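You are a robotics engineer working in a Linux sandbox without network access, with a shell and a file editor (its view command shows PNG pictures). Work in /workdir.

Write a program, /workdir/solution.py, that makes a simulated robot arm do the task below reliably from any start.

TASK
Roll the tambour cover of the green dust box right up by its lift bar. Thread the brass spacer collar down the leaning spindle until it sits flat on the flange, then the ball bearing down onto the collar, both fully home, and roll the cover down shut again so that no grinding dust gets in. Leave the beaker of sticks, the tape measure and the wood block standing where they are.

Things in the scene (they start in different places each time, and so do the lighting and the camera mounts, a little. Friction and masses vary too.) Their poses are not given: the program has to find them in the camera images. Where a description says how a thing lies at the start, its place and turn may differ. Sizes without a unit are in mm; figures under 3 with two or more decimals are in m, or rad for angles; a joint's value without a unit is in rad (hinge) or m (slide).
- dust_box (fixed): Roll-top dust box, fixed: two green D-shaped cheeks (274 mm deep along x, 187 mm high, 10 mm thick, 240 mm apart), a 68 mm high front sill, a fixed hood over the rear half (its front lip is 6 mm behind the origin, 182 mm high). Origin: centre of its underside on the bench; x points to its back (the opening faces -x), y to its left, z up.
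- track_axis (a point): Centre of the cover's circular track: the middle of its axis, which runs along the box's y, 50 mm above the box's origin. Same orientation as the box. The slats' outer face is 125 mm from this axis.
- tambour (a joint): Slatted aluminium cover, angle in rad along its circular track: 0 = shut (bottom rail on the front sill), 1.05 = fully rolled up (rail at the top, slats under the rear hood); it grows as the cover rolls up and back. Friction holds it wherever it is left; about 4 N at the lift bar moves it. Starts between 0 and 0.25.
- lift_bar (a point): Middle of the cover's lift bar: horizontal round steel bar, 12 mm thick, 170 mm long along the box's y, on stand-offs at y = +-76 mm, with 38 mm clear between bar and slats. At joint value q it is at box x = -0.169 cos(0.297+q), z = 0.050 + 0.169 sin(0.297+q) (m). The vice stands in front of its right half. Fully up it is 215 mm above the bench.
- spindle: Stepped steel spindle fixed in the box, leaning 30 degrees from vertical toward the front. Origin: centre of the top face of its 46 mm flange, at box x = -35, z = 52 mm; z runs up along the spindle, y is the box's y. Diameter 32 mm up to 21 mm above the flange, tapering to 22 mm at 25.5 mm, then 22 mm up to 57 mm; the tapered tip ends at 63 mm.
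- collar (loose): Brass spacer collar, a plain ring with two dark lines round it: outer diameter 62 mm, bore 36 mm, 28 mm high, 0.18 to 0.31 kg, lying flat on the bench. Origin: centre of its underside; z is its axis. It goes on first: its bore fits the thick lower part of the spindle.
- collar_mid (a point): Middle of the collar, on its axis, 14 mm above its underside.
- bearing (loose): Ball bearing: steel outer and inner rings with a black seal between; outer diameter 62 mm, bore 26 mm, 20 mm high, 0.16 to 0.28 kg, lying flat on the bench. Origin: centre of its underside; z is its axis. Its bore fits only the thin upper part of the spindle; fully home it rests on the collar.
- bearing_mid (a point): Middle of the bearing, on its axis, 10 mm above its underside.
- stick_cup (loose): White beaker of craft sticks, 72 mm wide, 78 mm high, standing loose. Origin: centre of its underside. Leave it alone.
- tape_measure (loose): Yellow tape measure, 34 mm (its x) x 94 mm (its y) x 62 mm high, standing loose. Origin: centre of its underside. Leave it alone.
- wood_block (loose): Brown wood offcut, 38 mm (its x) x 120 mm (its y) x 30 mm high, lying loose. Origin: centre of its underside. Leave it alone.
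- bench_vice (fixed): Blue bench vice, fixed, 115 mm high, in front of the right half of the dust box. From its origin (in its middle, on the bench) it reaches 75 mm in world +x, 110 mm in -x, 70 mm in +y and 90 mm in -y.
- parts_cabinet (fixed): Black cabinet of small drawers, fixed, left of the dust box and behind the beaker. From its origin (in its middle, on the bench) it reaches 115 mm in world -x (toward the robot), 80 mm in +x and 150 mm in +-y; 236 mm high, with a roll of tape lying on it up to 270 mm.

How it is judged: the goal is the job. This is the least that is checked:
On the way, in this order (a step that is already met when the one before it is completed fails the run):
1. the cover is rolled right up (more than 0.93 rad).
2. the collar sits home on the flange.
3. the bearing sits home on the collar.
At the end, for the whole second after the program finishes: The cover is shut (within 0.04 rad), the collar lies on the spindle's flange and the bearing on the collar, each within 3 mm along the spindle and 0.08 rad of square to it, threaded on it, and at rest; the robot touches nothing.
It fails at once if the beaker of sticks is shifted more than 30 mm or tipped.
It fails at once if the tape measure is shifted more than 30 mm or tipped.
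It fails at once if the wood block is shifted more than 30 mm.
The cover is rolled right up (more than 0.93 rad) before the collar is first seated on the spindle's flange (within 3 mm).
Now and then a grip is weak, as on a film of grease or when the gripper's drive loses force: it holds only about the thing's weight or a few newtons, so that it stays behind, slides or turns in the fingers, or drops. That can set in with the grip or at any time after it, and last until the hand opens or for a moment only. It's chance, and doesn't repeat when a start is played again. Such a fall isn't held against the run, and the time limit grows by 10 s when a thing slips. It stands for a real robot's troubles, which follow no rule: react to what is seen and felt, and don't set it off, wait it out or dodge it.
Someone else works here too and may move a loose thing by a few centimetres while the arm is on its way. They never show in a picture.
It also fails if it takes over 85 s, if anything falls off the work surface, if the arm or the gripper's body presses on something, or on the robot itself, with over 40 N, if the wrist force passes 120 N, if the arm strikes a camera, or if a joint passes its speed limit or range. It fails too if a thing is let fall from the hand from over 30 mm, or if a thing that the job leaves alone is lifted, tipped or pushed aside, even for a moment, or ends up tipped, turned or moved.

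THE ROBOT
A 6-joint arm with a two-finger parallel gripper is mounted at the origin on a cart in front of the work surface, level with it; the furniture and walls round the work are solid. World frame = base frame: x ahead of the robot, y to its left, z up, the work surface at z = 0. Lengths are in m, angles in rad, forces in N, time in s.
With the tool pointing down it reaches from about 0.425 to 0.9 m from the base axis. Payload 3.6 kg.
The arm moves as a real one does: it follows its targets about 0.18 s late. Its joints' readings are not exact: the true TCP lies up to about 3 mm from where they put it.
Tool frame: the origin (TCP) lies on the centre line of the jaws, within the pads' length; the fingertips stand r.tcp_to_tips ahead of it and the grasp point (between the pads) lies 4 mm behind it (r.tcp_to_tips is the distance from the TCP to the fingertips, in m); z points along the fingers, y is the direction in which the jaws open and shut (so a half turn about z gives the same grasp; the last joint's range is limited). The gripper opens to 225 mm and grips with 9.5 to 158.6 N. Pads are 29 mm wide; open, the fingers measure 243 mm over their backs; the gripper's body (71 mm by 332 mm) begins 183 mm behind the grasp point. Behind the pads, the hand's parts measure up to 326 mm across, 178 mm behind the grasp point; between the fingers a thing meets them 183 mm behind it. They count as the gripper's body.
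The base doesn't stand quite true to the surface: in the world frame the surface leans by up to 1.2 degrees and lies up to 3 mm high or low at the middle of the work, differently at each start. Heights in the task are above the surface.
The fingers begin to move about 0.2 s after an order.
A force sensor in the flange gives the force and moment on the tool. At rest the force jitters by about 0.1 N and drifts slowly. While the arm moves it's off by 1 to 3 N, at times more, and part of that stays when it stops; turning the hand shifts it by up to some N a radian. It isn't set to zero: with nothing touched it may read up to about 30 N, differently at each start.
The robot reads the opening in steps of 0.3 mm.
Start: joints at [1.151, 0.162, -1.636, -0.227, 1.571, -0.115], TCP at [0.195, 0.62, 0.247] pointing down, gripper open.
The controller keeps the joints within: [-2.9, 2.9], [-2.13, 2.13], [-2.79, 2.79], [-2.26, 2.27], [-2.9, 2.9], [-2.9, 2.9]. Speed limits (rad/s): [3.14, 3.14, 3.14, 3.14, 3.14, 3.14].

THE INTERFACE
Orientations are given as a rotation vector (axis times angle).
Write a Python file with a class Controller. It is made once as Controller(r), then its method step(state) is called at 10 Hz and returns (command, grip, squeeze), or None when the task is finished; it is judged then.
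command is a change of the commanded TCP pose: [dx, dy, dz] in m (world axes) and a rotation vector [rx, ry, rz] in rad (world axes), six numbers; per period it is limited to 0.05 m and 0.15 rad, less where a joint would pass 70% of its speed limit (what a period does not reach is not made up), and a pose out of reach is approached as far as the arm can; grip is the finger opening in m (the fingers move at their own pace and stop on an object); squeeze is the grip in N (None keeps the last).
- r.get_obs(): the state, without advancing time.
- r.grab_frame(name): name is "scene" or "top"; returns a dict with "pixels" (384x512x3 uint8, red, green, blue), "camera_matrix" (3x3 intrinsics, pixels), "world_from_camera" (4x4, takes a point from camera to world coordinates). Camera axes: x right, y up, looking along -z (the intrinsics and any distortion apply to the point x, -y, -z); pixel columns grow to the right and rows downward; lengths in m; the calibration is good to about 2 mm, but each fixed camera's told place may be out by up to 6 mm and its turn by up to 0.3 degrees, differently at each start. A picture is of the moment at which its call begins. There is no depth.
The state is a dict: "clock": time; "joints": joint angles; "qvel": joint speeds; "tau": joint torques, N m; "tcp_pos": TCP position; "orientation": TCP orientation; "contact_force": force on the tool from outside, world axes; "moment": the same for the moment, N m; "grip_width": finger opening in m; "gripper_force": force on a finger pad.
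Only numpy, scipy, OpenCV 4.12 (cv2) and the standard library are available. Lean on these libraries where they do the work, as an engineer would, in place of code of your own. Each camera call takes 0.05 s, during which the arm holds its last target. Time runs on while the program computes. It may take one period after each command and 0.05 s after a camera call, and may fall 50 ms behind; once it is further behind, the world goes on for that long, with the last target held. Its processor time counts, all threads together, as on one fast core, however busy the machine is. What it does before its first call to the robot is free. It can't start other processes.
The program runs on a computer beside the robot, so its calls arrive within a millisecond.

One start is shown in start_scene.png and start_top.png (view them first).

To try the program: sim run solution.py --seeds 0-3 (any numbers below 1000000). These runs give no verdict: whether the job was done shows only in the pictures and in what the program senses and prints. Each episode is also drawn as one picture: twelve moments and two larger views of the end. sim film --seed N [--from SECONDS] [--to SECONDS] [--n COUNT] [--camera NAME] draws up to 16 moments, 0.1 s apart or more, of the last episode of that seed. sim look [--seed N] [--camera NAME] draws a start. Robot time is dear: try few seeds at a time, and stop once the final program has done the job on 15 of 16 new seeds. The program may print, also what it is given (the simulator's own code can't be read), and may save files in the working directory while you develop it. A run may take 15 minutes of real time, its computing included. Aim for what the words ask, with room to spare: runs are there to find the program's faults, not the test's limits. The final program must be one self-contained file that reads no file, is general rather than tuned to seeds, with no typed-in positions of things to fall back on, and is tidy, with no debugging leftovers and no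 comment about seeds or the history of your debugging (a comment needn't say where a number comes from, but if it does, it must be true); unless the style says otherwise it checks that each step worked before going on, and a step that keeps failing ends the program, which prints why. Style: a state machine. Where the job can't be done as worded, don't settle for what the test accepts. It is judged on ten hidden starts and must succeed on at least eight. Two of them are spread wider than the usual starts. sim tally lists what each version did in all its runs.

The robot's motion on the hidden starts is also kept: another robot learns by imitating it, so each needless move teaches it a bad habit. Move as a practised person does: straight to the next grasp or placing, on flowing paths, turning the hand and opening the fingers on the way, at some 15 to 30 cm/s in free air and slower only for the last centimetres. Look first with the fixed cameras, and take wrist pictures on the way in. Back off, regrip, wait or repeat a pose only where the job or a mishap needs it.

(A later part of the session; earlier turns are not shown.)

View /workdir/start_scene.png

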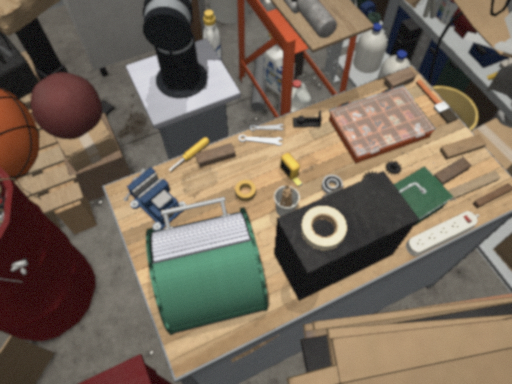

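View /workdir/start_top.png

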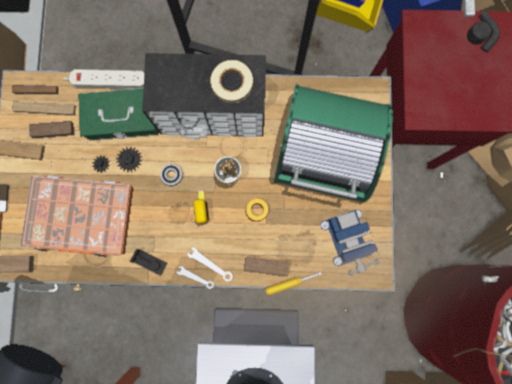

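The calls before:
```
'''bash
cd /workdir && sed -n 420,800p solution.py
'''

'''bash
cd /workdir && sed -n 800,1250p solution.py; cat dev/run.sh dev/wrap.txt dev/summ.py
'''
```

```text

    def cover_angle(self, top):
        """The cover's angle, from its grey bottom rail between the dark inside and bright slats."""
        angles = np.arange(0.3, 1.56, 0.01)
        strip = on_track(SLAT_RADIUS, angles[:, None], np.linspace(0.094, 0.112, 7))
        profile = sample(top.blue, self.project(top, self.box(strip))).mean(axis=1)
        rise = ndimage.gaussian_filter1d(np.sqrt(profile), 4, order=1, mode="nearest")
        rise += np.minimum(rise, np.interp(angles - 0.19, angles, rise.clip(0) * (angles > 0.7)))
        return np.clip(angles[rise.argmax()] - RAIL_END, COVER_SHUT, COVER_UP)

    def outline(self, picture, world, margin):
        """Mask of the pixels in or near the convex hull of some points."""
        hull = cv2.convexHull(np.int32(self.project(picture, world.reshape(-1, 3)).round()))
        mask = cv2.fillConvexPoly(np.zeros(picture.red.shape, np.uint8), hull, 1)
        return cv2.polylines(mask, [hull], True, 1, max(2 * margin, 1)) > 0

    def behind_gripper(self, picture, margin):
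        signs = np.array([-1, 1])
        body = points(BODY_HALF_X * signs[:, None, None], BODY_HALF_Y * signs[:, None],
                      [BODY_Z, PLATE_Z])
        return self.outline(picture, tool_pose(picture.joints + self.joint_offsets)(body), margin)

    def match_ring(self, picture, ring, pose, reach, on_bench):
        """Look for a ring within reach (along x, along y) of a pose, in that pose's plane.

        Returns how well it matches, up to 1, and its offset in the pose's frame.
        """
        cell = 0.0015 if max(reach) < 0.1 else 0.003
        eye = pose.local(self.camera(picture).pos) - ring.height * Z
        slant = -ring.height * eye[:2] / max(eye[2], 0.3)
        half = int((RING_RADIUS + 0.008 + np.abs(slant).max()) / cell)
        spans = (np.array(reach) / cell).astype(int)
        along_x, along_y = (cell * np.arange(-n - half, n + half + 1) for n in spans)
        pixels = self.project(picture, pose(points(along_x[:, None], along_y, ring.height)))

        # Each ray's distance from the ring's axis, from its top face down to its underside.
        near = cell * np.arange(-half, half + 1)
        radii = np.array([np.hypot(near[:, None] + depth * slant[0], near + depth * slant[1])
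                          for depth in np.linspace(0, 1, 5)])
        solid = (radii.min(axis=0) < RING_RADIUS) & (radii.max(axis=0) > ring.bore_radius)
        around = radii.min(axis=0) < RING_RADIUS + 0.007
        shown = np.ones_like(solid)
        if not on_bench:
            middle = pixels[spans[0]:-spans[0], spans[1]:-spans[1]]
            shown = sample(np.float32(self.behind_gripper(picture, 1)), middle) == 0
            if shown[solid].mean() < 0.4:
                return 0.0, np.zeros(3)

        def correlate(image, pattern, mask):
            template = cv2.GaussianBlur(pattern.astype(np.float32), (0, 0), 0.002 / cell)
            scores = cv2.matchTemplate(sample(image, pixels), template, cv2.TM_CCOEFF_NORMED,
                                       mask=np.uint8(mask & shown))
            return np.where(np.abs(scores) <= 1, scores, 0)

        if ring is COLLAR:
            # The outer wall is dim, so the bench's colour bleeds into it.
            brass = np.where(radii[0] < RING_RADIUS, 1.0, 0.4) * solid
            scores = correlate(picture.yellowness, brass, around)
        else:
            face = (radii[0] > ring.bore_radius + 0.002) & (radii[0] < RING_RADIUS - 0.002)
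            steel = (radii[0] < SEAL_RADII[0]) | (radii[0] > SEAL_RADII[1])
            scores = correlate(picture.detail, steel, face)
            if on_bench:
                scores = (scores + correlate(picture.yellowness, ~solid, around)) / 2
        i, j = 1 + np.array(np.unravel_index(scores[1:-1, 1:-1].argmax(), 2 * spans - 1))
        peak = [i + peak_offset(*scores[i - 1:i + 2, j]), j + peak_offset(*scores[i, j - 1:j + 2])]
        return scores[i, j], np.append(cell * (peak - spans), 0)

    def find_ring(self, picture, ring, near=None):
        """Look for a ring lying on the bench, near a place or else anywhere within reach.

        Returns how well it matches and its place in bench coordinates.
        """
        bench, reach = self.bench, (0.07, 0.07)
        if near is None:
            middle = WORK_AREA.mean(axis=0)
            _, offset = self.match_ring(picture, ring, Pose(bench(middle), bench.rot),
                                        (WORK_AREA[1] - middle)[:2], True)
            near, reach = middle + offset, (0.015, 0.015)
        score, offset = self.match_ring(picture, ring, Pose(bench(near), bench.rot), reach, True)
        return score, near + offset


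class Clutter:
    """What stands on the bench, as the top camera last saw each part of it.

    Heights go by colour: LOW covers the tape measure and the block, GREY the beaker with its
    sticks and the vice. The one wide grey thing beside the box is the cabinet.
    """

    LOW, GREY = 0.065, 0.125

    def __init__(self, survey, top):
        self.survey, self.top = survey, top
        self.area = survey.outline(top, points(WORK_AREA[:, :1], WORK_AREA[:, 1], 0), 0)
        self.box = survey.outline(top, survey.box(box_points(COVER_SHUT)), 3)
        self.heights = np.float32(self.area & ~self.box) * self.LOW
        bench = self.area & top.woody
        self.bench_yellowness = np.median(top.yellowness[bench])
        self.bench_brownness = np.median(top.brownness[bench])

    def behind_arm(self, top):
        hidden = self.survey.behind_gripper(top, 12)
        places, frames = chain(top.joints)
        forearm = np.r_[places[2:4], places[2:4] - 0.13 * frames[0] @ Y]
        for link, margin in ((forearm, 55), (places[3:5], 45), (places[5:], 30)):
            hidden |= self.survey.outline(top, link, margin)
        return hidden

    def update(self, top, places):
        """Take in a picture, but for what the arm hides and the rings at their places."""
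        tint = cv2.GaussianBlur(top.yellowness, (0, 0), 0.7) / self.bench_yellowness
        brown = cv2.GaussianBlur(top.brownness, (0, 0), 1.0) > self.bench_brownness + 0.04
        heights = np.select([tint < 0.35, (tint < 0.7) | (tint > 1.5) | (brown & (tint < 0.9))],
                            [self.GREY, self.LOW])
        heights = cv2.morphologyEx(np.float32(heights), cv2.MORPH_OPEN, np.ones((3, 3)))
        for ring, place in places.items():
            heights[self.survey.outline(top, self.survey.bench(place + ring_points(ring)), 2)] = 0
        np.copyto(self.heights, heights, where=self.area & ~self.box & ~self.behind_arm(top))

    def find_stray(self, top, ring):
        """Look for a patch of a ring's colour in the open box or where the bench was bare.

        Returns its place, and the hand's yaw across its length if it is oblong; or else None.
        """
        survey = self.survey
        inside = survey.outline(top, survey.box(points([[-0.115], [-0.02]], [-0.11, 0.11], 0.03)), 0)
        bare = self.area & (cv2.dilate(self.heights, np.ones((5, 5))) == 0)
        bare &= ~survey.outline(top, survey.box(box_points(COVER_UP)), 0)
        tint = top.yellowness / self.bench_yellowness
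        if ring is COLLAR:
            mask = (tint > 1.45) & (top.red > top.green) & (inside | bare)
        else:
            inside &= ~survey.outline(top, survey.spindle(ring_points(COLLAR)), 1)
            inside &= top.blue > 1.6 * np.median(top.blue[inside])
            mask = (tint < 0.4) & (inside | bare)
        hidden = np.uint8(self.behind_arm(top))
        mask = cv2.morphologyEx(np.uint8(mask > hidden), cv2.MORPH_OPEN, np.ones((2, 2)))
        _, labels, stats, _ = cv2.connectedComponentsWithStats(
            cv2.morphologyEx(mask, cv2.MORPH_CLOSE, np.ones((5, 5))))
        areas = stats[:, cv2.CC_STAT_AREA]
        areas[np.r_[0, labels[cv2.dilate(hidden, np.ones((5, 5))) > 0]]] = 0
        if areas.max() < 100:
            return None
        patch = survey.cast(top, np.argwhere(labels == areas.argmax())[:, ::-1], RING_RADIUS)
        spreads, directions = np.linalg.eigh(np.cov(patch[:, :2].T))
        if not 0.048 < np.ptp(patch[:, :2] @ directions[:, 1]) < 0.08:
            return None
        yaw = np.arctan2(*directions[::-1, 0] * np.copysign(1, directions[0, 0]))
        return patch.mean(axis=0) * [1, 1, 0], yaw if spreads[1] > 1.3 * spreads[0] else None

    def cloud(self):
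        """World points along the outlines of things, at their tops and near their feet."""
        grey = np.uint8(self.heights > self.LOW + 0.01)
        wide = cv2.morphologyEx(grey, cv2.MORPH_OPEN, np.ones((13, 61)))
        box, cloud = self.survey.box, []
        for mask, height in ((np.uint8(self.heights > 0), self.LOW), (grey, self.GREY),
                             (wide, CABINET_HEIGHT)):
            rim = np.argwhere(mask > cv2.erode(mask, np.ones((3, 3))))
            rim = rim[rim.sum(axis=1) % 2 == 0, ::-1]
            x, y, _ = self.survey.cast(self.top, rim, self.LOW / 2).T
            keep = (mask is not wide) | ((x > box.pos[0] - 0.2) & (y > box.pos[1]))
            cloud += [points(x[keep], y[keep], level) for level in (height, height - 0.05)]
        return self.survey.bench(np.concatenate(cloud))


def box_points(cover):
    """Box coordinates of points along its cheeks, sill, lift bar and rail, and round its spindle."""
    across = np.linspace(-1, 1, 25)
    sides = np.array([[-CHEEK_OUTER], [-CHEEK_INNER], [CHEEK_INNER], [CHEEK_OUTER]])
    rims = on_track(CHEEK_RADIUS, np.linspace(0, np.pi, 40), sides).reshape(-1, 3)
    sill = points([[-0.133], [-0.115]], CHEEK_INNER * across, SILL_HEIGHT).reshape(-1, 3)
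    bar = on_track(BAR_RADIUS + 0.006, BAR_PHASE + cover - 0.035, 0.085 * across)
    rail = on_track(SLAT_RADIUS, RAIL_START + cover, SLAT_END * across)
    spindle = Pose(FLANGE, SPINDLE_LEAN)(ring_points(COLLAR))
    return np.r_[rims, rims * [1, 1, 0], sill, bar, rail, spindle]


def ring_points(ring):
    """Points round a ring's two outer edges, in its own frame."""
    angles = np.linspace(0, 2 * np.pi, 24, endpoint=False)
    return points(RING_RADIUS * np.cos(angles), RING_RADIUS * np.sin(angles),
                  [[0], [ring.height]]).reshape(-1, 3)


# -------------------------------------------------------------------------------------- planning

PERIOD = 0.1
FREE_SPEED, LIFT_SPEED, NEAR_SPEED, ROLL_SPEED = 0.28, 0.20, 0.08, 0.10
THREAD_SPEED, TAPER_SPEED, TOUCH_SPEED = 0.05, 0.022, 0.008
ACCELERATION = 0.7
TURN_LEVER = 0.22  # a radian of the hand's turn counts as this much travel
DOWN = turn(np.pi * X)
ASIDE = Pose([0.42, 0.38, 0.18], turn(0.9 * Z) * DOWN)  # leaves the top camera a clear view
BAR_GRIP = turn(-np.radians(20) * Y) * turn(np.pi / 2 * Z) * DOWN
BAR_OPENING, BAR_DEPTH = 0.034, 0.008
BAR_SQUEEZE, RING_SQUEEZE = 11.0, 35.0
RELEASE_OPENING, PRESS_OPENING = 0.080, 0.040
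SEAT_TOLERANCE = 0.0045
TIP_GAP = 0.005  # between the fingertips and the underside of a ring that they hold
STRAY_HEIGHT = 0.012  # how much higher a fallen ring is taken, since it may lie on something
GATE_HEIGHT = 0.155  # where the hand joins and leaves the spindle's axis, above the flange
GOOD_MATCH, FAIR_MATCH = 0.75, 0.58

# A pose to pass, the speed limit on the way to it, and how far from it the corner is cut.
Via = namedtuple("Via", "pose speed rounding", defaults=(FREE_SPEED, 0.0))
Grasp = namedtuple("Grasp", "yaw tilt opening")


class Path:
    """A timed path through vias with rounded corners, within the speed and acceleration limits."""

    def __init__(self, start, vias, last_speed):
        knots = np.array([self.flatten(pose) for pose in [start] + [via.pose for via in vias]])
        legs = np.diff(knots, axis=0)
        lengths = self.length(legs)
        blend = np.linspace(0, 1, 17)[1:, None]
        pieces, limits = [knots[:1]], [[0.0]]
        for i, via in enumerate(vias):
            corner = enter = leave = knots[i + 1]
            if i + 1 < len(vias):
                room = self.length(corner - pieces[-1][-1])
                enter = corner - legs[i] * min(via.rounding, room) / lengths[i]
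                leave = corner + legs[i + 1] * min(via.rounding / lengths[i + 1], 0.6)
            pieces.append(pieces[-1][-1] * (1 - blend) + enter * blend)
            pieces.append(corner + (enter - corner) * (1 - blend) ** 2 + (leave - corner) * blend ** 2)
            limits.append([via.speed] * 2 * len(blend))
        samples, limits = np.concatenate(pieces), np.concatenate(limits)
        distinct = np.r_[True, self.length(np.diff(samples, axis=0)) > 1e-7]
        distinct[:3] = True
        self.samples, speeds = samples[distinct], limits[distinct]

        moves = np.diff(self.samples, axis=0)
        steps = self.length(moves)
        bends = 2 * self.length(np.diff(moves / steps[:, None], axis=0)) / (steps[1:] + steps[:-1])
        speeds[1:-1] = np.minimum(speeds[1:-1], np.sqrt(1.5 * ACCELERATION / bends))
        speeds[-1] = last_speed
        gain = 2 * ACCELERATION * np.r_[0, np.cumsum(steps)]
        squares = np.minimum(np.minimum.accumulate(speeds ** 2 - gain) + gain,
                             np.minimum.accumulate((speeds ** 2 + gain)[::-1])[::-1] - gain)
        speeds = np.sqrt(np.maximum(squares, 1e-6))
        self.times = np.r_[0, np.cumsum(2 * steps / (speeds[1:] + speeds[:-1]))]

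    @staticmethod
    def flatten(pose):
        return np.r_[pose.pos, TURN_LEVER * (pose.rot * DOWN).as_rotvec()]

    @staticmethod
    def unflatten(flat):
        return Pose(flat[:3], turn(flat[3:] / TURN_LEVER) * DOWN)

    @staticmethod
    def length(moves):
        return np.linalg.norm(moves.reshape(*moves.shape[:-1], 2, 3), axis=-1).max(axis=-1) + 1e-9

    def at(self, time):
        return self.unflatten(np.array([np.interp(time, self.times, column)
                                        for column in self.samples.T]))


def limited(vector, size):
    return vector * min(1.0, size / max(np.linalg.norm(vector), 1e-12))


def backed(pose, distance):
    """The pose drawn back along the fingers."""
    return Pose(pose(-distance * Z), pose.rot)


def grasp_pose(yaw, tilt):
    """The tool's pose in the frame of the ring that it takes."""
    rot = turn(yaw * Z) * turn(-tilt * Y) * DOWN
    return Pose((TIPS_Z + TIP_GAP + FINGER_WIDTH / 2 * np.sin(tilt)) * Z, rot)


def reachable_joints(pose):
    """Joint angles for a pose, with the hand leaning less if the arm can't fold far enough."""
    def joints(angle):
        return joints_for(Pose(pose.pos, turn(angle * unit(np.cross(Z, pose.pos))) * pose.rot))

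    def excess(angle):
        return np.max(np.abs(joints(angle)) - JOINT_RANGE)

    angle = brentq(excess, 0, 0.6, xtol=1e-4) if excess(0) > 0 > excess(0.6) else 0
    return np.clip(joints(angle), -JOINT_RANGE, JOINT_RANGE)


def between(first, second, share):
    flat = Path.flatten(first) * (1 - share) + Path.flatten(second) * share
    return Path.unflatten(flat)


def clearance(pose, openings, cloud):
    """How near the hand comes to a cloud as it moves along its fingers to a pose, per opening."""
    def gap(*excess):
        squares = sum(np.maximum(part, 0) ** 2 for part in excess)
        return np.sqrt(squares.min(axis=-1, initial=1.0))

    local = pose.local(cloud)
    x, y, z = local[local[:, 2] < BODY_Z + 0.04].T
    body = gap(abs(x) - BODY_HALF_X, abs(y) - BODY_HALF_Y, z - BODY_Z) - 0.005
    x, y, z = local[(abs(local[:, 0]) < 0.05) & (abs(local[:, 1]) < 0.1)].T
    pads = np.reshape(openings, (-1, 1)) / 2
    beside = np.maximum(abs(y) - pads - FINGER_THICKNESS, np.minimum(pads, RING_RADIUS) - abs(y))
    return np.minimum(body, gap(abs(x) - FINGER_WIDTH / 2, beside, z - TIPS_Z - 0.01))


def choose_grasp(ring_pose, cloud, yaws):
    """The grasp that keeps the hand clear of a cloud with least turning from and to two yaws.

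    Returns it and its clearance. The hand leans only if it has no room upright.
    """
    cloud = ring_pose.local(cloud)
    distance = np.hypot(cloud[:, 0], cloud[:, 1])
    cloud = cloud[distance < np.where(cloud[:, 2] > 0.15, 0.23, 0.11)]
    openings = 2 * RING_RADIUS + np.array([0.012, 0.020, 0.030, 0.040])
    options = []
    for tilt in (0.0, 0.08, 0.16):
        for yaw in np.arange(-1.6, 1.61, 0.05):
            clearances = clearance(grasp_pose(yaw, tilt), openings, cloud)
            turning = np.abs(yaw - np.array(yaws)) @ [0.3, 0.45]
            for opening, clear in zip(openings, clearances):
                cost = (2e4 * max(0.022 - clear, 0) ** 2 + 1e3 * (openings[-1] - opening) ** 2
                        + turning + 10 * tilt)
                options.append((cost, Grasp(yaw, tilt, opening), clear))
        if min(options)[2] > 0.008:
            break
    return min(options)[1:]


def choose_spot(bench, rot, cloud):
    """A pose, turned by rot and just over the bench, with room to set a ring down."""
    def room(pose):
        near = cloud[np.linalg.norm(cloud - pose.pos, axis=1) < 0.35]
        apart = np.linalg.norm((near - pose.pos)[:, :2], axis=1).min() - RING_RADIUS
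        overreach = max(np.max(np.abs(joints_for(pose)) - JOINT_RANGE), 0)
        return min(apart, 2 * clearance(pose, RELEASE_OPENING, near)[0]) - 0.1 * overreach

    spots = points(np.arange(0.45, 0.68, 0.025)[:, None], np.arange(-0.1, 0.33, 0.025), 0.015)
    return max((Pose(spot, rot) for spot in bench(spots.reshape(-1, 3))), key=room)


def arch(first, last, cloud):
    """Poses from over one pose to over another, like a string drawn taut over a cloud."""
    shares = np.linspace(0, 1, 17)
    line = first.pos + shares[:, None] * (last.pos - first.pos)
    near = np.hypot(line[:, :1] - cloud[:, 0], line[:, 1:2] - cloud[:, 1]) < 0.075
    heights = np.max(near * (cloud[:, 2] + 0.045), axis=1)
    heights = np.clip(heights, line[:, 2], max(first.pos[2], last.pos[2], 0.2))

    def peaks(i, j):
        excess = heights[i:j + 1] - np.linspace(heights[i], heights[j], j - i + 1)
        k = i + excess.argmax()
        return peaks(i, k) + [k] + peaks(k, j) if excess.max() > 0.012 else []

    return [between(first, last, shares[i]).shifted((heights[i] - line[i, 2]) * Z)
            for i in [0] + peaks(0, len(shares) - 1) + [-1]]


def crossing(start, end, cloud):
    """Vias over a cloud, from a pose to one that the hand then leaves along its fingers."""
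    *over, above = arch(start, end, cloud)
    if over[0].pos[2] < start.pos[2] + 0.02:
        del over[0]
    return [Via(pose, FREE_SPEED, 0.06) for pose in over + [backed(end, above.pos[2] - end.pos[2])]]


# --------------------------------------------------------------------------------- state machine

class GiveUp(Exception):
    """A step has failed too often, or can't be done."""


class Controller:
    """The job as a state machine.

    Each state is a method that yields once per control period and returns the next state:

        look -> reach_bar -> grip_bar -> roll_cover                      (up)
             -> reach_ring -> grip_ring -> carry -> thread -> release    (collar, then bearing)
             -> reach_bar -> grip_bar -> roll_cover -> leave             (down)
```

```text
             -> reach_bar -> grip_bar -> roll_cover -> leave             (down)

    A mishap leads to find_bar, find_ring, fish_out, put_down or press_home, and from there
    back into the sequence.
    """

    def __init__(self, robot):
        self.robot = robot
        self.survey = Survey()
        self.clutter = None
        self.sensed = None
        self.activity = self.look()
        self.failures = Counter()

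        self.target = None              # where the tool is to be, in truth
        self.sent = None                # the last pose commanded, as the joints' readings count it
        self.offsets = np.zeros(6)      # the joint offsets by which those two differ
        self.way_out = []               # vias by which the next move has to begin
        self.speed_limit = FREE_SPEED
        self.opening, self.squeeze = BAR_OPENING, BAR_SQUEEZE
        self.forces = deque(maxlen=3)
        self.force_zero = np.zeros(3)

        self.cover = None               # its angle
        self.bar_y = 0.0                # where along the bar it is gripped
        self.rings = [COLLAR, BEARING]  # still to be fitted
        self.sightings = {}             # picture and pixel of each ring that lies on the bench
        self.grasp = None
        self.held = None                # the ring's pose in the tool frame
        self.stray_yaw = None           # the yaw that a fallen ring has to be taken with, if any
        self.lean = 0.0                 # how far to lean the hand so that a ring put down falls flat

    def step(self, state):
        self.sensed = state
        self.forces.append(np.array(state["contact_force"]))
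        if self.target is None:
            self.target = self.sent = self.hand
        while True:
            try:
                next(self.activity)
                return self.command(), self.opening, self.squeeze
            except StopIteration as transition:
                if transition.value is None:
                    print("Done: the collar and the bearing are home and the cover is shut.")
                    return None
                self.activity = transition.value()
            except GiveUp as reason:
                print(f"Stopped: {reason}.")
                return None

    def command(self):
        pose = tool_pose(reachable_joints(self.target) - self.offsets)
        move = limited(pose.pos - self.sent.pos, 0.035)
        spin = limited((pose.rot * self.sent.rot.inv()).as_rotvec(), 0.14)
        self.sent = Pose(self.sent.pos + move, turn(spin) * self.sent.rot)
        return np.r_[move, spin]

    def mishap(self, what):
        self.failures[what] += 1
        if self.failures[what] > 3:
            raise GiveUp(f"{what}, {self.failures[what]} times")
        print(f"{self.sensed['clock']:.1f} s: {what}")

    # Sensing

    @property
    def ring(self):
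        return self.rings[0]

    @property
    def hand(self):
        return tool_pose(self.sensed["joints"] + self.offsets)

    @property
    def force(self):
        return self.forces[-1] - self.force_zero

    def zero_force(self):
        self.force_zero = np.mean(self.forces, axis=0)

    @property
    def holds_bar(self):
        return -0.005 < self.sensed["grip_width"] - BAR_THICKNESS < 0.009

    @property
    def holds_ring(self):
        return abs(self.sensed["grip_width"] - 2 * RING_RADIUS) < 0.004

    @property
    def empty_handed(self):
        return self.sensed["grip_width"] < self.opening + 0.003

    @property
    def places(self):
        """Where the rings lie, in bench coordinates, by the cameras' latest calibration."""
        return {ring: self.survey.cast(picture, [pixel], ring.height)[0] * [1, 1, 0]
                for ring, (picture, pixel) in self.sightings.items()}

    def note_place(self, ring, picture, place):
        top_face = self.survey.bench(place + ring.height * Z)
        self.sightings[ring] = picture, self.survey.project(picture, top_face)

    def picture(self, camera):
        state = self.robot.get_obs()
        return Picture(camera, self.robot.grab_frame(camera), state)

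    def observe(self, camera):
        """Take a picture, and calibrate by it if it shows the hand in a new pose."""
        picture = self.picture(camera)
        if all(np.abs(edges.picture.joints - picture.joints).max() > 0.2
               for edges in self.survey.hand_edges if edges.picture.camera == camera):
            self.survey.calibrate(picture)
        return picture

    def watch_bench(self, picture):
        """Keep the next ring's place and the clutter up to date; True if the ring was seen."""
        known = self.places[self.ring]
        score, place = self.survey.find_ring(picture, self.ring, known)
        shift = np.linalg.norm(place - known)
        if ((score > 0.93 and picture.camera == "top") or (score > GOOD_MATCH and shift > 0.006)
                or (score > FAIR_MATCH and shift > 0.012)):
            self.note_place(self.ring, picture, place)
        if picture.camera == "top":
            self.clutter.update(picture, self.places)
        return score > FAIR_MATCH

    def inspect_grip(self, top):
        """Measure where the ring sits between the pads; False if it isn't seen lying square."""
        ring_pose = tool_pose(top.joints + self.survey.joint_offsets) * self.held
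        score, offset = self.survey.match_ring(top, self.ring, ring_pose, (0.022, 0.006), False)
        if score > FAIR_MATCH:
            self.held = Pose(self.held(offset[0] * X), self.held.rot)
        return score > FAIR_MATCH

    def seen_on_spindle(self, top):
        seat = backed(self.survey.spindle, -self.ring.seat)
        return self.survey.match_ring(top, self.ring, seat, (0.02, 0.012), False)[0] > FAIR_MATCH

    def seen_cocked(self, top):
        """Whether the bearing hangs askew on the spindle's tip."""
        cocked = self.survey.spindle * Pose(0.05 * Z, turn(-0.6 * Y))
        return self.survey.match_ring(top, BEARING, cocked, (0.012, 0.012), False)[0] > FAIR_MATCH

    def collar_shows(self, top):
        brass = (top.yellowness > 0.35) & (top.red > top.green)
        return np.sum(brass & self.survey.outline(top, self.survey.spindle(ring_points(COLLAR)), 0)) > 20

    def spot_ring(self):
        """Look for a lost ring. Returns the state that deals with it as it lies, or None."""
        top = self.picture("top")
        if self.seen_on_spindle(top) or (self.ring is BEARING and self.seen_cocked(top)):
            return self.press_home
        for camera in ("top", "scene"):
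            picture = top if camera == "top" else self.picture(camera)
            score, place = self.survey.find_ring(picture, self.ring)
            if score > GOOD_MATCH and not self.in_box(place):
                self.note_place(self.ring, picture, place)
                return self.reach_ring
        stray = self.clutter.find_stray(top, self.ring)
        if stray:
            place, self.stray_yaw = stray
            self.note_place(self.ring, top, place)
            return self.fish_out
        return None

    def in_box(self, place):
        return np.all(np.abs(self.survey.box.local(place)[:2]) < CHEEK_RADIUS)

    def obstacles(self):
        """Points on everything that the hand has to keep clear of while it deals with a ring."""
        clouds = [self.clutter.cloud(), self.survey.box(box_points(self.cover))]
        for ring, place in self.places.items():
            if ring is self.ring:
                apart = (clouds[0] - self.survey.bench(place))[:, :2]
                clouds[0] = clouds[0][np.linalg.norm(apart, axis=1) > RING_RADIUS + 0.005]
            else:
                clouds.append(self.survey.bench(place + ring_points(ring)))
        return np.concatenate(clouds)

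    # Poses

    @property
    def departure(self):
        return self.way_out[-1].pose if self.way_out else self.target

    def bar_pose(self, angle):
        at_bar = Pose(on_track(BAR_RADIUS, BAR_PHASE + angle, self.bar_y), BAR_GRIP)
        return backed(self.survey.box * at_bar, -BAR_DEPTH)

    def angle_of(self, pose):
        """The cover's angle when the hand holds its bar at a pose."""
        x, _, z = self.survey.box.local(backed(pose, BAR_DEPTH).pos)
        return np.arctan2(z - AXIS_HEIGHT, -x) - BAR_PHASE

    def pick_pose(self):
        grasp = grasp_pose(self.grasp.yaw, self.grasp.tilt)
        return self.survey.bench * grasp.shifted(self.places[self.ring])

    def spindle_pose(self, height):
        """The tool's pose that holds the ring on the spindle's axis, a height above the flange."""
        return backed(self.survey.spindle, -height) * self.held.inverse()

    def on_spindle(self, pose):
        """The held ring's place in the spindle's frame, for a tool pose."""
        return self.survey.spindle.local(pose(self.held.pos))

    def gate_pose(self):
        return backed(self.survey.spindle, -GATE_HEIGHT) * grasp_pose(0.0, 0.0)

    # Moves

    def glide(self, vias, goal=None, last_speed=0.0):
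        """Move through vias, yielding the time left. goal() may correct the end on the way."""
        path = Path(self.target, self.way_out + vias, last_speed)
        self.way_out, self.speed_limit = [], FREE_SPEED
        time, correction, error = 0.0, np.zeros(3), np.zeros(3)
        while time < path.times[-1] or np.linalg.norm(error) > 0.004:
            stride = np.linalg.norm(path.at(time + PERIOD).pos - path.at(time).pos)
            time += PERIOD / max(1.0, stride / (self.speed_limit * PERIOD))
            if goal:
                error = goal().pos - vias[-1].pose.pos - correction
                correction += limited(error, 0.004)
            self.offsets += limited(self.survey.joint_offsets - self.offsets, 0.003)
            self.target = path.at(time).shifted(correction)
            yield path.times[-1] - time

    def give_way(self, force, compliance):
        """Yield a little to a force, by compliance metres per newton."""
        self.target = self.target.shifted(limited(compliance * (force - limited(force, 1.5)), 0.001))

    def stop_pushing(self, direction):
        lead = direction @ (self.target.pos - self.hand.pos)
        self.target = self.target.shifted(-(lead + 0.001) * direction)

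    def close_fingers(self, width, squeeze):
        """Close on a thing of a known width, yielding if it isn't quite in the middle."""
        self.opening, self.squeeze = max(width - 0.02, 0.0), squeeze
        before = np.inf
        for tick in range(14):
            self.give_way(self.force - limited(self.force, 5.0), 3e-5)
            yield
            now = self.sensed["grip_width"]
            if tick > 3 and before - now < 0.0007 and now < width + 0.004:
                return
            before = now

    def lower(self, pose, height):
        """Go over a pose and then slowly down to it, unless something stops the hand first."""
        slow = backed(pose, height)
        vias = crossing(self.departure, backed(pose, height + 0.04), self.obstacles())
        for _ in self.glide(vias + [Via(slow, LIFT_SPEED), Via(pose, TAPER_SPEED)]):
            if self.hand.pos[2] > slow.pos[2]:
                self.zero_force()
            elif self.force[2] > 7:
                self.stop_pushing(pose.rot.apply(Z))
                return
            yield

    def ease(self, move):
        """Draw a ring along, round what it rubs against; False if it sticks or is lost."""
        goal, direction = self.target.pos + move, unit(move)
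        for _ in range(50):
            if self.empty_handed or np.linalg.norm(self.force) > 45:
                break
            if direction @ (goal - self.target.pos) < 0.003:
                return True
            snag = -self.force @ direction
            self.give_way(self.force + snag * direction, 1e-4)
            self.target = self.target.shifted(0.004 * np.clip(1 - snag / 20, 0, 1) * direction)
            yield
        self.stop_pushing(direction)
        return False

    def open_fingers(self, opening):
        self.opening = opening
        for _ in range(20):
            yield
            if self.sensed["grip_width"] > opening - 0.008:
                return
        raise GiveUp("the fingers don't open")

    def feel_down(self, gripping):
        """Follow the spindle by touch until stopped. Returns the ring's height above its seat."""
        axis, seat = self.survey.spindle.rot.apply(Z), self.ring.seat
        catches = SPINDLE_TAPERS if gripping else [(0.0, GATE_HEIGHT)]
        heights = []
        while len(heights) < 90 and (self.holds_ring or not gripping):
            *aside, height = self.on_spindle(self.hand)
            heights.append(height)
            if height > SPINDLE_LENGTH + 0.003 and len(heights) < 5:
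                self.zero_force()
            push = self.force @ axis
            stuck = len(heights) > 12 and heights[-12] - height < 0.001
            if (push > 4 and height < seat + SEAT_TOLERANCE) or stuck or height < seat - 0.006:
                break
            ahead = self.on_spindle(self.target)[2]
            wary = any(ahead < top + 0.005 and height > bottom for bottom, top in catches)
            speed = np.clip(3 * (ahead - seat - 0.001), TOUCH_SPEED,
                            TAPER_SPEED if wary else THREAD_SPEED)
            speed *= np.clip((12 - push) / 7, -0.5, 1)
            if len(heights) < 5 and np.hypot(*aside) > 0.004:
                speed = 0.0
            self.give_way(self.force - push * axis, 1e-4)
            self.target = self.target.shifted(-speed * PERIOD * axis)
            yield
        self.stop_pushing(-axis)
        return self.on_spindle(self.hand)[2] - seat

    def leave_spindle(self):
        """Have the next move begin by drawing back along the spindle."""
        height = self.on_spindle(self.target)[2]
        self.way_out = [Via(self.spindle_pose(height + 0.015), NEAR_SPEED),
                        Via(self.spindle_pose(GATE_HEIGHT), FREE_SPEED, 0.05)]

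    def ring_fitted(self):
        self.leave_spindle()
        del self.sightings[self.rings.pop(0)]
        return self.reach_ring if self.rings else self.reach_bar

    # States of the job

    def look(self):
        """Find the box, its cover, the rings and the clutter."""
        top, scene = self.picture("top"), self.picture("scene")
        if not self.survey.find_box(top, scene):
            self.mishap("the dust box was not found")
            yield
            return self.look
        self.survey.level_bench(top, scene)
        self.cover = self.survey.cover_angle(top)
        for ring in self.rings:
            score, place = self.survey.find_ring(top, ring)
            if score < FAIR_MATCH:
                self.mishap(f"the {ring.name} was not found")
                yield
                return self.look
            self.note_place(ring, top, place)
        self.clutter = Clutter(self.survey, top)
        self.clutter.update(top, self.places)

        shut, along, cloud = self.bar_pose(COVER_SHUT), self.survey.box.rot.apply(Y), self.clutter.cloud()
        self.bar_y = max((0.0, 0.02, -0.02, 0.04, -0.04), key=lambda y: min(
            0.025, clearance(shut.shifted(y * along), BAR_OPENING, cloud)[0]))
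        return self.reach_bar

    def reach_bar(self):
        """Bring the open fingers round the lift bar; the first time, calibrate on the way."""
        # Aim a little short of the upper stop, or the closing fingers may jam the bar against it.
        angle = min(self.cover, COVER_UP - 0.025)
        grip = self.bar_pose(angle)
        above = backed(grip, 0.10 if self.cover < 0.5 else 0.06)
        vias = [Via(backed(grip, 0.025), LIFT_SPEED), Via(grip, NEAR_SPEED)]
        if np.linalg.norm(self.departure.pos - grip.pos) > 0.06:
            vias.insert(0, Via(above, FREE_SPEED, 0.07))
        calibrating = not self.survey.hand_edges
        for tick, left in enumerate(self.glide(vias, lambda: self.bar_pose(angle))):
            if left < 1.6:
                self.opening = BAR_OPENING
            if calibrating and 0.2 < left < 1.8 and tick % 4 == 0:
                self.observe("top")
            if left > 0.4:
                self.zero_force()
            elif np.linalg.norm(self.force) > 20:
                self.mishap("the fingers struck something at the lift bar")
                return self.find_bar
            yield
        return self.grip_bar

    def grip_bar(self):
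        yield from self.close_fingers(BAR_THICKNESS, BAR_SQUEEZE)
        if self.holds_bar:
            return self.roll_cover
        self.mishap("the fingers missed the lift bar")
        return self.find_bar

    def roll_cover(self):
        """Take the bar round its track: up or down, until the cover meets its stop."""
        if self.rings:
            goal, sense, window, overrun, creep = COVER_UP, 1, 0.05, 0.0, TOUCH_SPEED
        else:
            goal, sense, window, overrun, creep = COVER_SHUT, -1, 0.015, 0.008, 2 * TOUCH_SPEED
        box, angle, speed, rests = self.survey.box, self.angle_of(self.target), 0.0, 0
        while rests < 4 and self.sensed["grip_width"] > BAR_THICKNESS / 2:
            reached = self.angle_of(self.hand)
            outward = box.rot.apply(on_track(1, BAR_PHASE + reached, 0) - AXIS_HEIGHT * Z)
            onward = sense * np.cross(box.rot.apply(Y), outward)
            if -self.force @ onward > (12 if sense * (goal - reached) < window else 50):
                self.stop_pushing(onward)
                break
            left = max(sense * (goal - angle) * BAR_RADIUS + overrun, 0.0)
            rests += left < 1e-6
            speed = min(speed + 0.025, ROLL_SPEED, max(4 * (left - overrun - 0.002), creep))
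            before = self.bar_pose(angle)
            angle += sense * min(speed * PERIOD, left) / BAR_RADIUS
            self.target = self.target.shifted(self.bar_pose(angle).pos - before.pos)
            self.give_way(outward * (outward @ self.force), 1.5e-5)
            yield
        if not self.holds_bar or sense * (goal - self.angle_of(self.hand)) > window:
            self.mishap("the cover did not follow the hand to the end of its track")
            return self.find_bar
        self.cover = goal
        yield from self.open_fingers(BAR_OPENING)
        if not self.rings:
            return self.leave
        self.way_out = [Via(backed(self.target, 0.05), LIFT_SPEED, 0.025)]
        return self.reach_ring

    def reach_ring(self):
        """Bring the open fingers round the ring, watching in case it is moved."""
        ring, bench, start = self.ring, self.survey.bench, self.departure
        planned, cloud = self.places[ring], self.obstacles()
        yaws = [np.arctan2(*rot.apply(X)[1::-1]) for rot in (start.rot, self.survey.box.rot)]
        self.grasp, room = choose_grasp(Pose(bench(planned), bench.rot), cloud, yaws)
        if room <= 0:
            raise GiveUp(f"there is no room for the fingers beside the {ring.name}")

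        pick = self.pick_pose()
        above = backed(pick, np.clip(0.6 * (start.pos[2] - pick.pos[2]), 0.055, 0.09))
        widest = max(self.opening, self.grasp.opening)
        if np.linalg.norm((above.pos - start.pos)[:2]) < 0.08 and all(
                clearance(between(start, above, share), widest, cloud) > min(room / 2, 0.008)
                for share in (0.25, 0.5, 0.75)):
            vias = [Via(above, LIFT_SPEED, 0.03)]
        else:
            vias = crossing(start, backed(pick, 0.09), cloud)
        vias += [Via(backed(pick, 0.04), LIFT_SPEED), Via(pick, NEAR_SPEED)]

        seen_late = False
        for tick, left in enumerate(self.glide(vias, self.pick_pose)):
            distance = np.linalg.norm(self.hand.pos - pick.pos)
            if left < 2.0:
                self.opening = self.grasp.opening
            if tick == 4 and left > 1.2:
                self.watch_bench(self.observe("top"))
            elif 0.035 < distance < 0.27 and tick % 2 == 0:
                seen_late = self.watch_bench(self.observe("scene"))
            if np.linalg.norm(self.places[ring] - planned) > 0.01:
                self.mishap(f"the {ring.name} was moved")
                self.target = between(self.target, self.hand, 0.3)
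                return self.reach_ring
            # A ring that is out of sight may have been moved under a fingertip.
            if not seen_late and self.target.pos[2] - pick.pos[2] < ring.height + 0.008:
                self.speed_limit = 0.03
            if distance > 0.06:
                self.zero_force()
            elif self.force[2] > 10:
                self.mishap(f"a finger came down on something at the {ring.name}")
                self.stop_pushing(-Z)
                return self.find_ring
            yield
        return self.grip_ring
#!/bin/bash
cd /workdir; cat solution.py dev/wrap.txt $2 > dev/logged.py; sim run dev/logged.py --seeds $1 > dev/last.log
python3 - <<'P'
import re,os
t=open('/workdir/dev/last.log').read()
for b in re.split(r'(?m)^(?=seed \d+:)',t):
    m=re.search(r'/workdir/data/run_\d+.pkl',b)
    if m: os.rename(m[0],'/workdir/data/r%s.pkl'%re.match(r'seed (\d+)',b)[1])
print(re.sub(r' *(/workdir/data/run_\d+.pkl|printed:)\n| \(forces smoothed[^)]*\)','',t))
P

import pickle as _pk, time as _tm
_C=Controller
class Controller(_C):
    def __init__(s,r): s._log=[];s._pics=[];s._fn='/workdir/data/run_%d.pkl'%_tm.time_ns();_C.__init__(s,r);print(s._fn)
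    def picture(s,c):
        st=s.robot.get_obs();w=_tm.time();f=s.robot.grab_frame(c);s._w=getattr(s,'_w',0)+_tm.time()-w
        s._pics.append((s.activity.__name__,c,st,f,s.survey.estimate.copy(),len(s.rings),None if s.held is None else (s.held.pos.copy(),s.held.rot.as_rotvec())))
        return Picture(c,f,st)
    def step(s,st):
        t=_tm.process_time()
        try: o=_C.step(s,st)
        except Exception:
            import traceback;print(traceback.format_exc());o=None
        if o is not None and 'fault' in globals(): o=fault(s,o)
        s._log.append(dict(st=st,state=s.activity.__name__,tp=s.target.pos.copy(),tr=s.target.rot.as_rotvec(),sent=s.sent.pos.copy(),f=s.force,off=s.offsets.copy(),est=s.survey.estimate.copy(),cpu=_tm.process_time()-t,n=len(s.rings),
            sp=None if s.held is None else (s.on_spindle(s.target),s.on_spindle(s.hand)),q=s.angle_of(s.hand),cover=s.cover,grasp=None if s.grasp is None else tuple(s.grasp),places={k.name:v.copy() for k,v in s.places.items()},open=s.opening,held=None if s.held is None else s.held.pos.copy()))
        if o is None: s._pics.append(('END','top',st,s.robot.grab_frame('top'),s.survey.estimate.copy(),0,None))
        if o is None: _pk.dump((s._log,s._pics),open(s._fn,'wb'));print('pics',len(s._pics),'wall %.0f of %.0f'%(s._w,_tm.time()-int(s._fn[18:-4])*1e-9))
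        elif np.linalg.norm(s.force)>55 or len(s._log)%50==0: _pk.dump((s._log,[]),open(s._fn,'wb'))
        return o
import sys,pickle,itertools;sys.path.insert(0,'/workdir')
from solution import *
rows=[]
for s in sys.argv[1:]:
    log,pics=pickle.load(open(f'/workdir/data/r{s}.pkl','rb'));o=[]
    gs=[(k,list(g)) for k,g in itertools.groupby(log,lambda l:l['state'])]
    for i,(k,g) in enumerate(gs):
        x='%s:%.0f'%(''.join(w[:2] for w in k.split('_')),max(np.linalg.norm(l['f']) for l in g))
        if k=='release': x+='(%.1f,%.1f,%.1f|%.1f)'%(*(g[0]['sp'][1]*1e3),g[0]['held'][0]*1e3)
        if k=='roll_cover': x+='(%.3f)'%g[-1]['q']
        o.append(x)
    print(s,*o)
    S=Survey();ims=[]
    sel=[p for p in pics if p[0]=='release'][-2:]
    for tag,c,st,f,est,n,held in sel+[p for p in pics if p[0]=='END']:
        S.estimate=est;p=Picture(c,f,st);Zm=3.4 if tag!='END' else 1.5;c0=S.project(p,S.spindle(.04*Z))-100/Zm
        v=cv2.warpAffine(f['pixels'][...,::-1].copy(),np.array([[Zm,0,-Zm*c0[0]],[0,Zm,-Zm*c0[1]]],float),(200,200),flags=cv2.INTER_CUBIC)
        if tag=='END': t='q=%.2f'%S.cover_angle(p)
        else:
            r=COLLAR if n==2 else BEARING;a,b=S.match_ring(p,r,backed(S.spindle,-r.seat),(.02,.012),False);t='%.2f %.1f'%(a,b[0]*1e3)
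        cv2.putText(v,s+' '+t,(4,16),0,.55,(0,0,255),2);ims.append(v)
    rows.append(np.hstack(ims+[np.zeros((200,200,3),np.uint8)]*(3-len(ims))))
rows+=[rows[0]*0]*(-len(rows)%3)
cv2.imwrite('/workdir/pics/summ.png',np.vstack([np.hstack(rows[i:i+3]) for i in range(0,len(rows),3)]))
```

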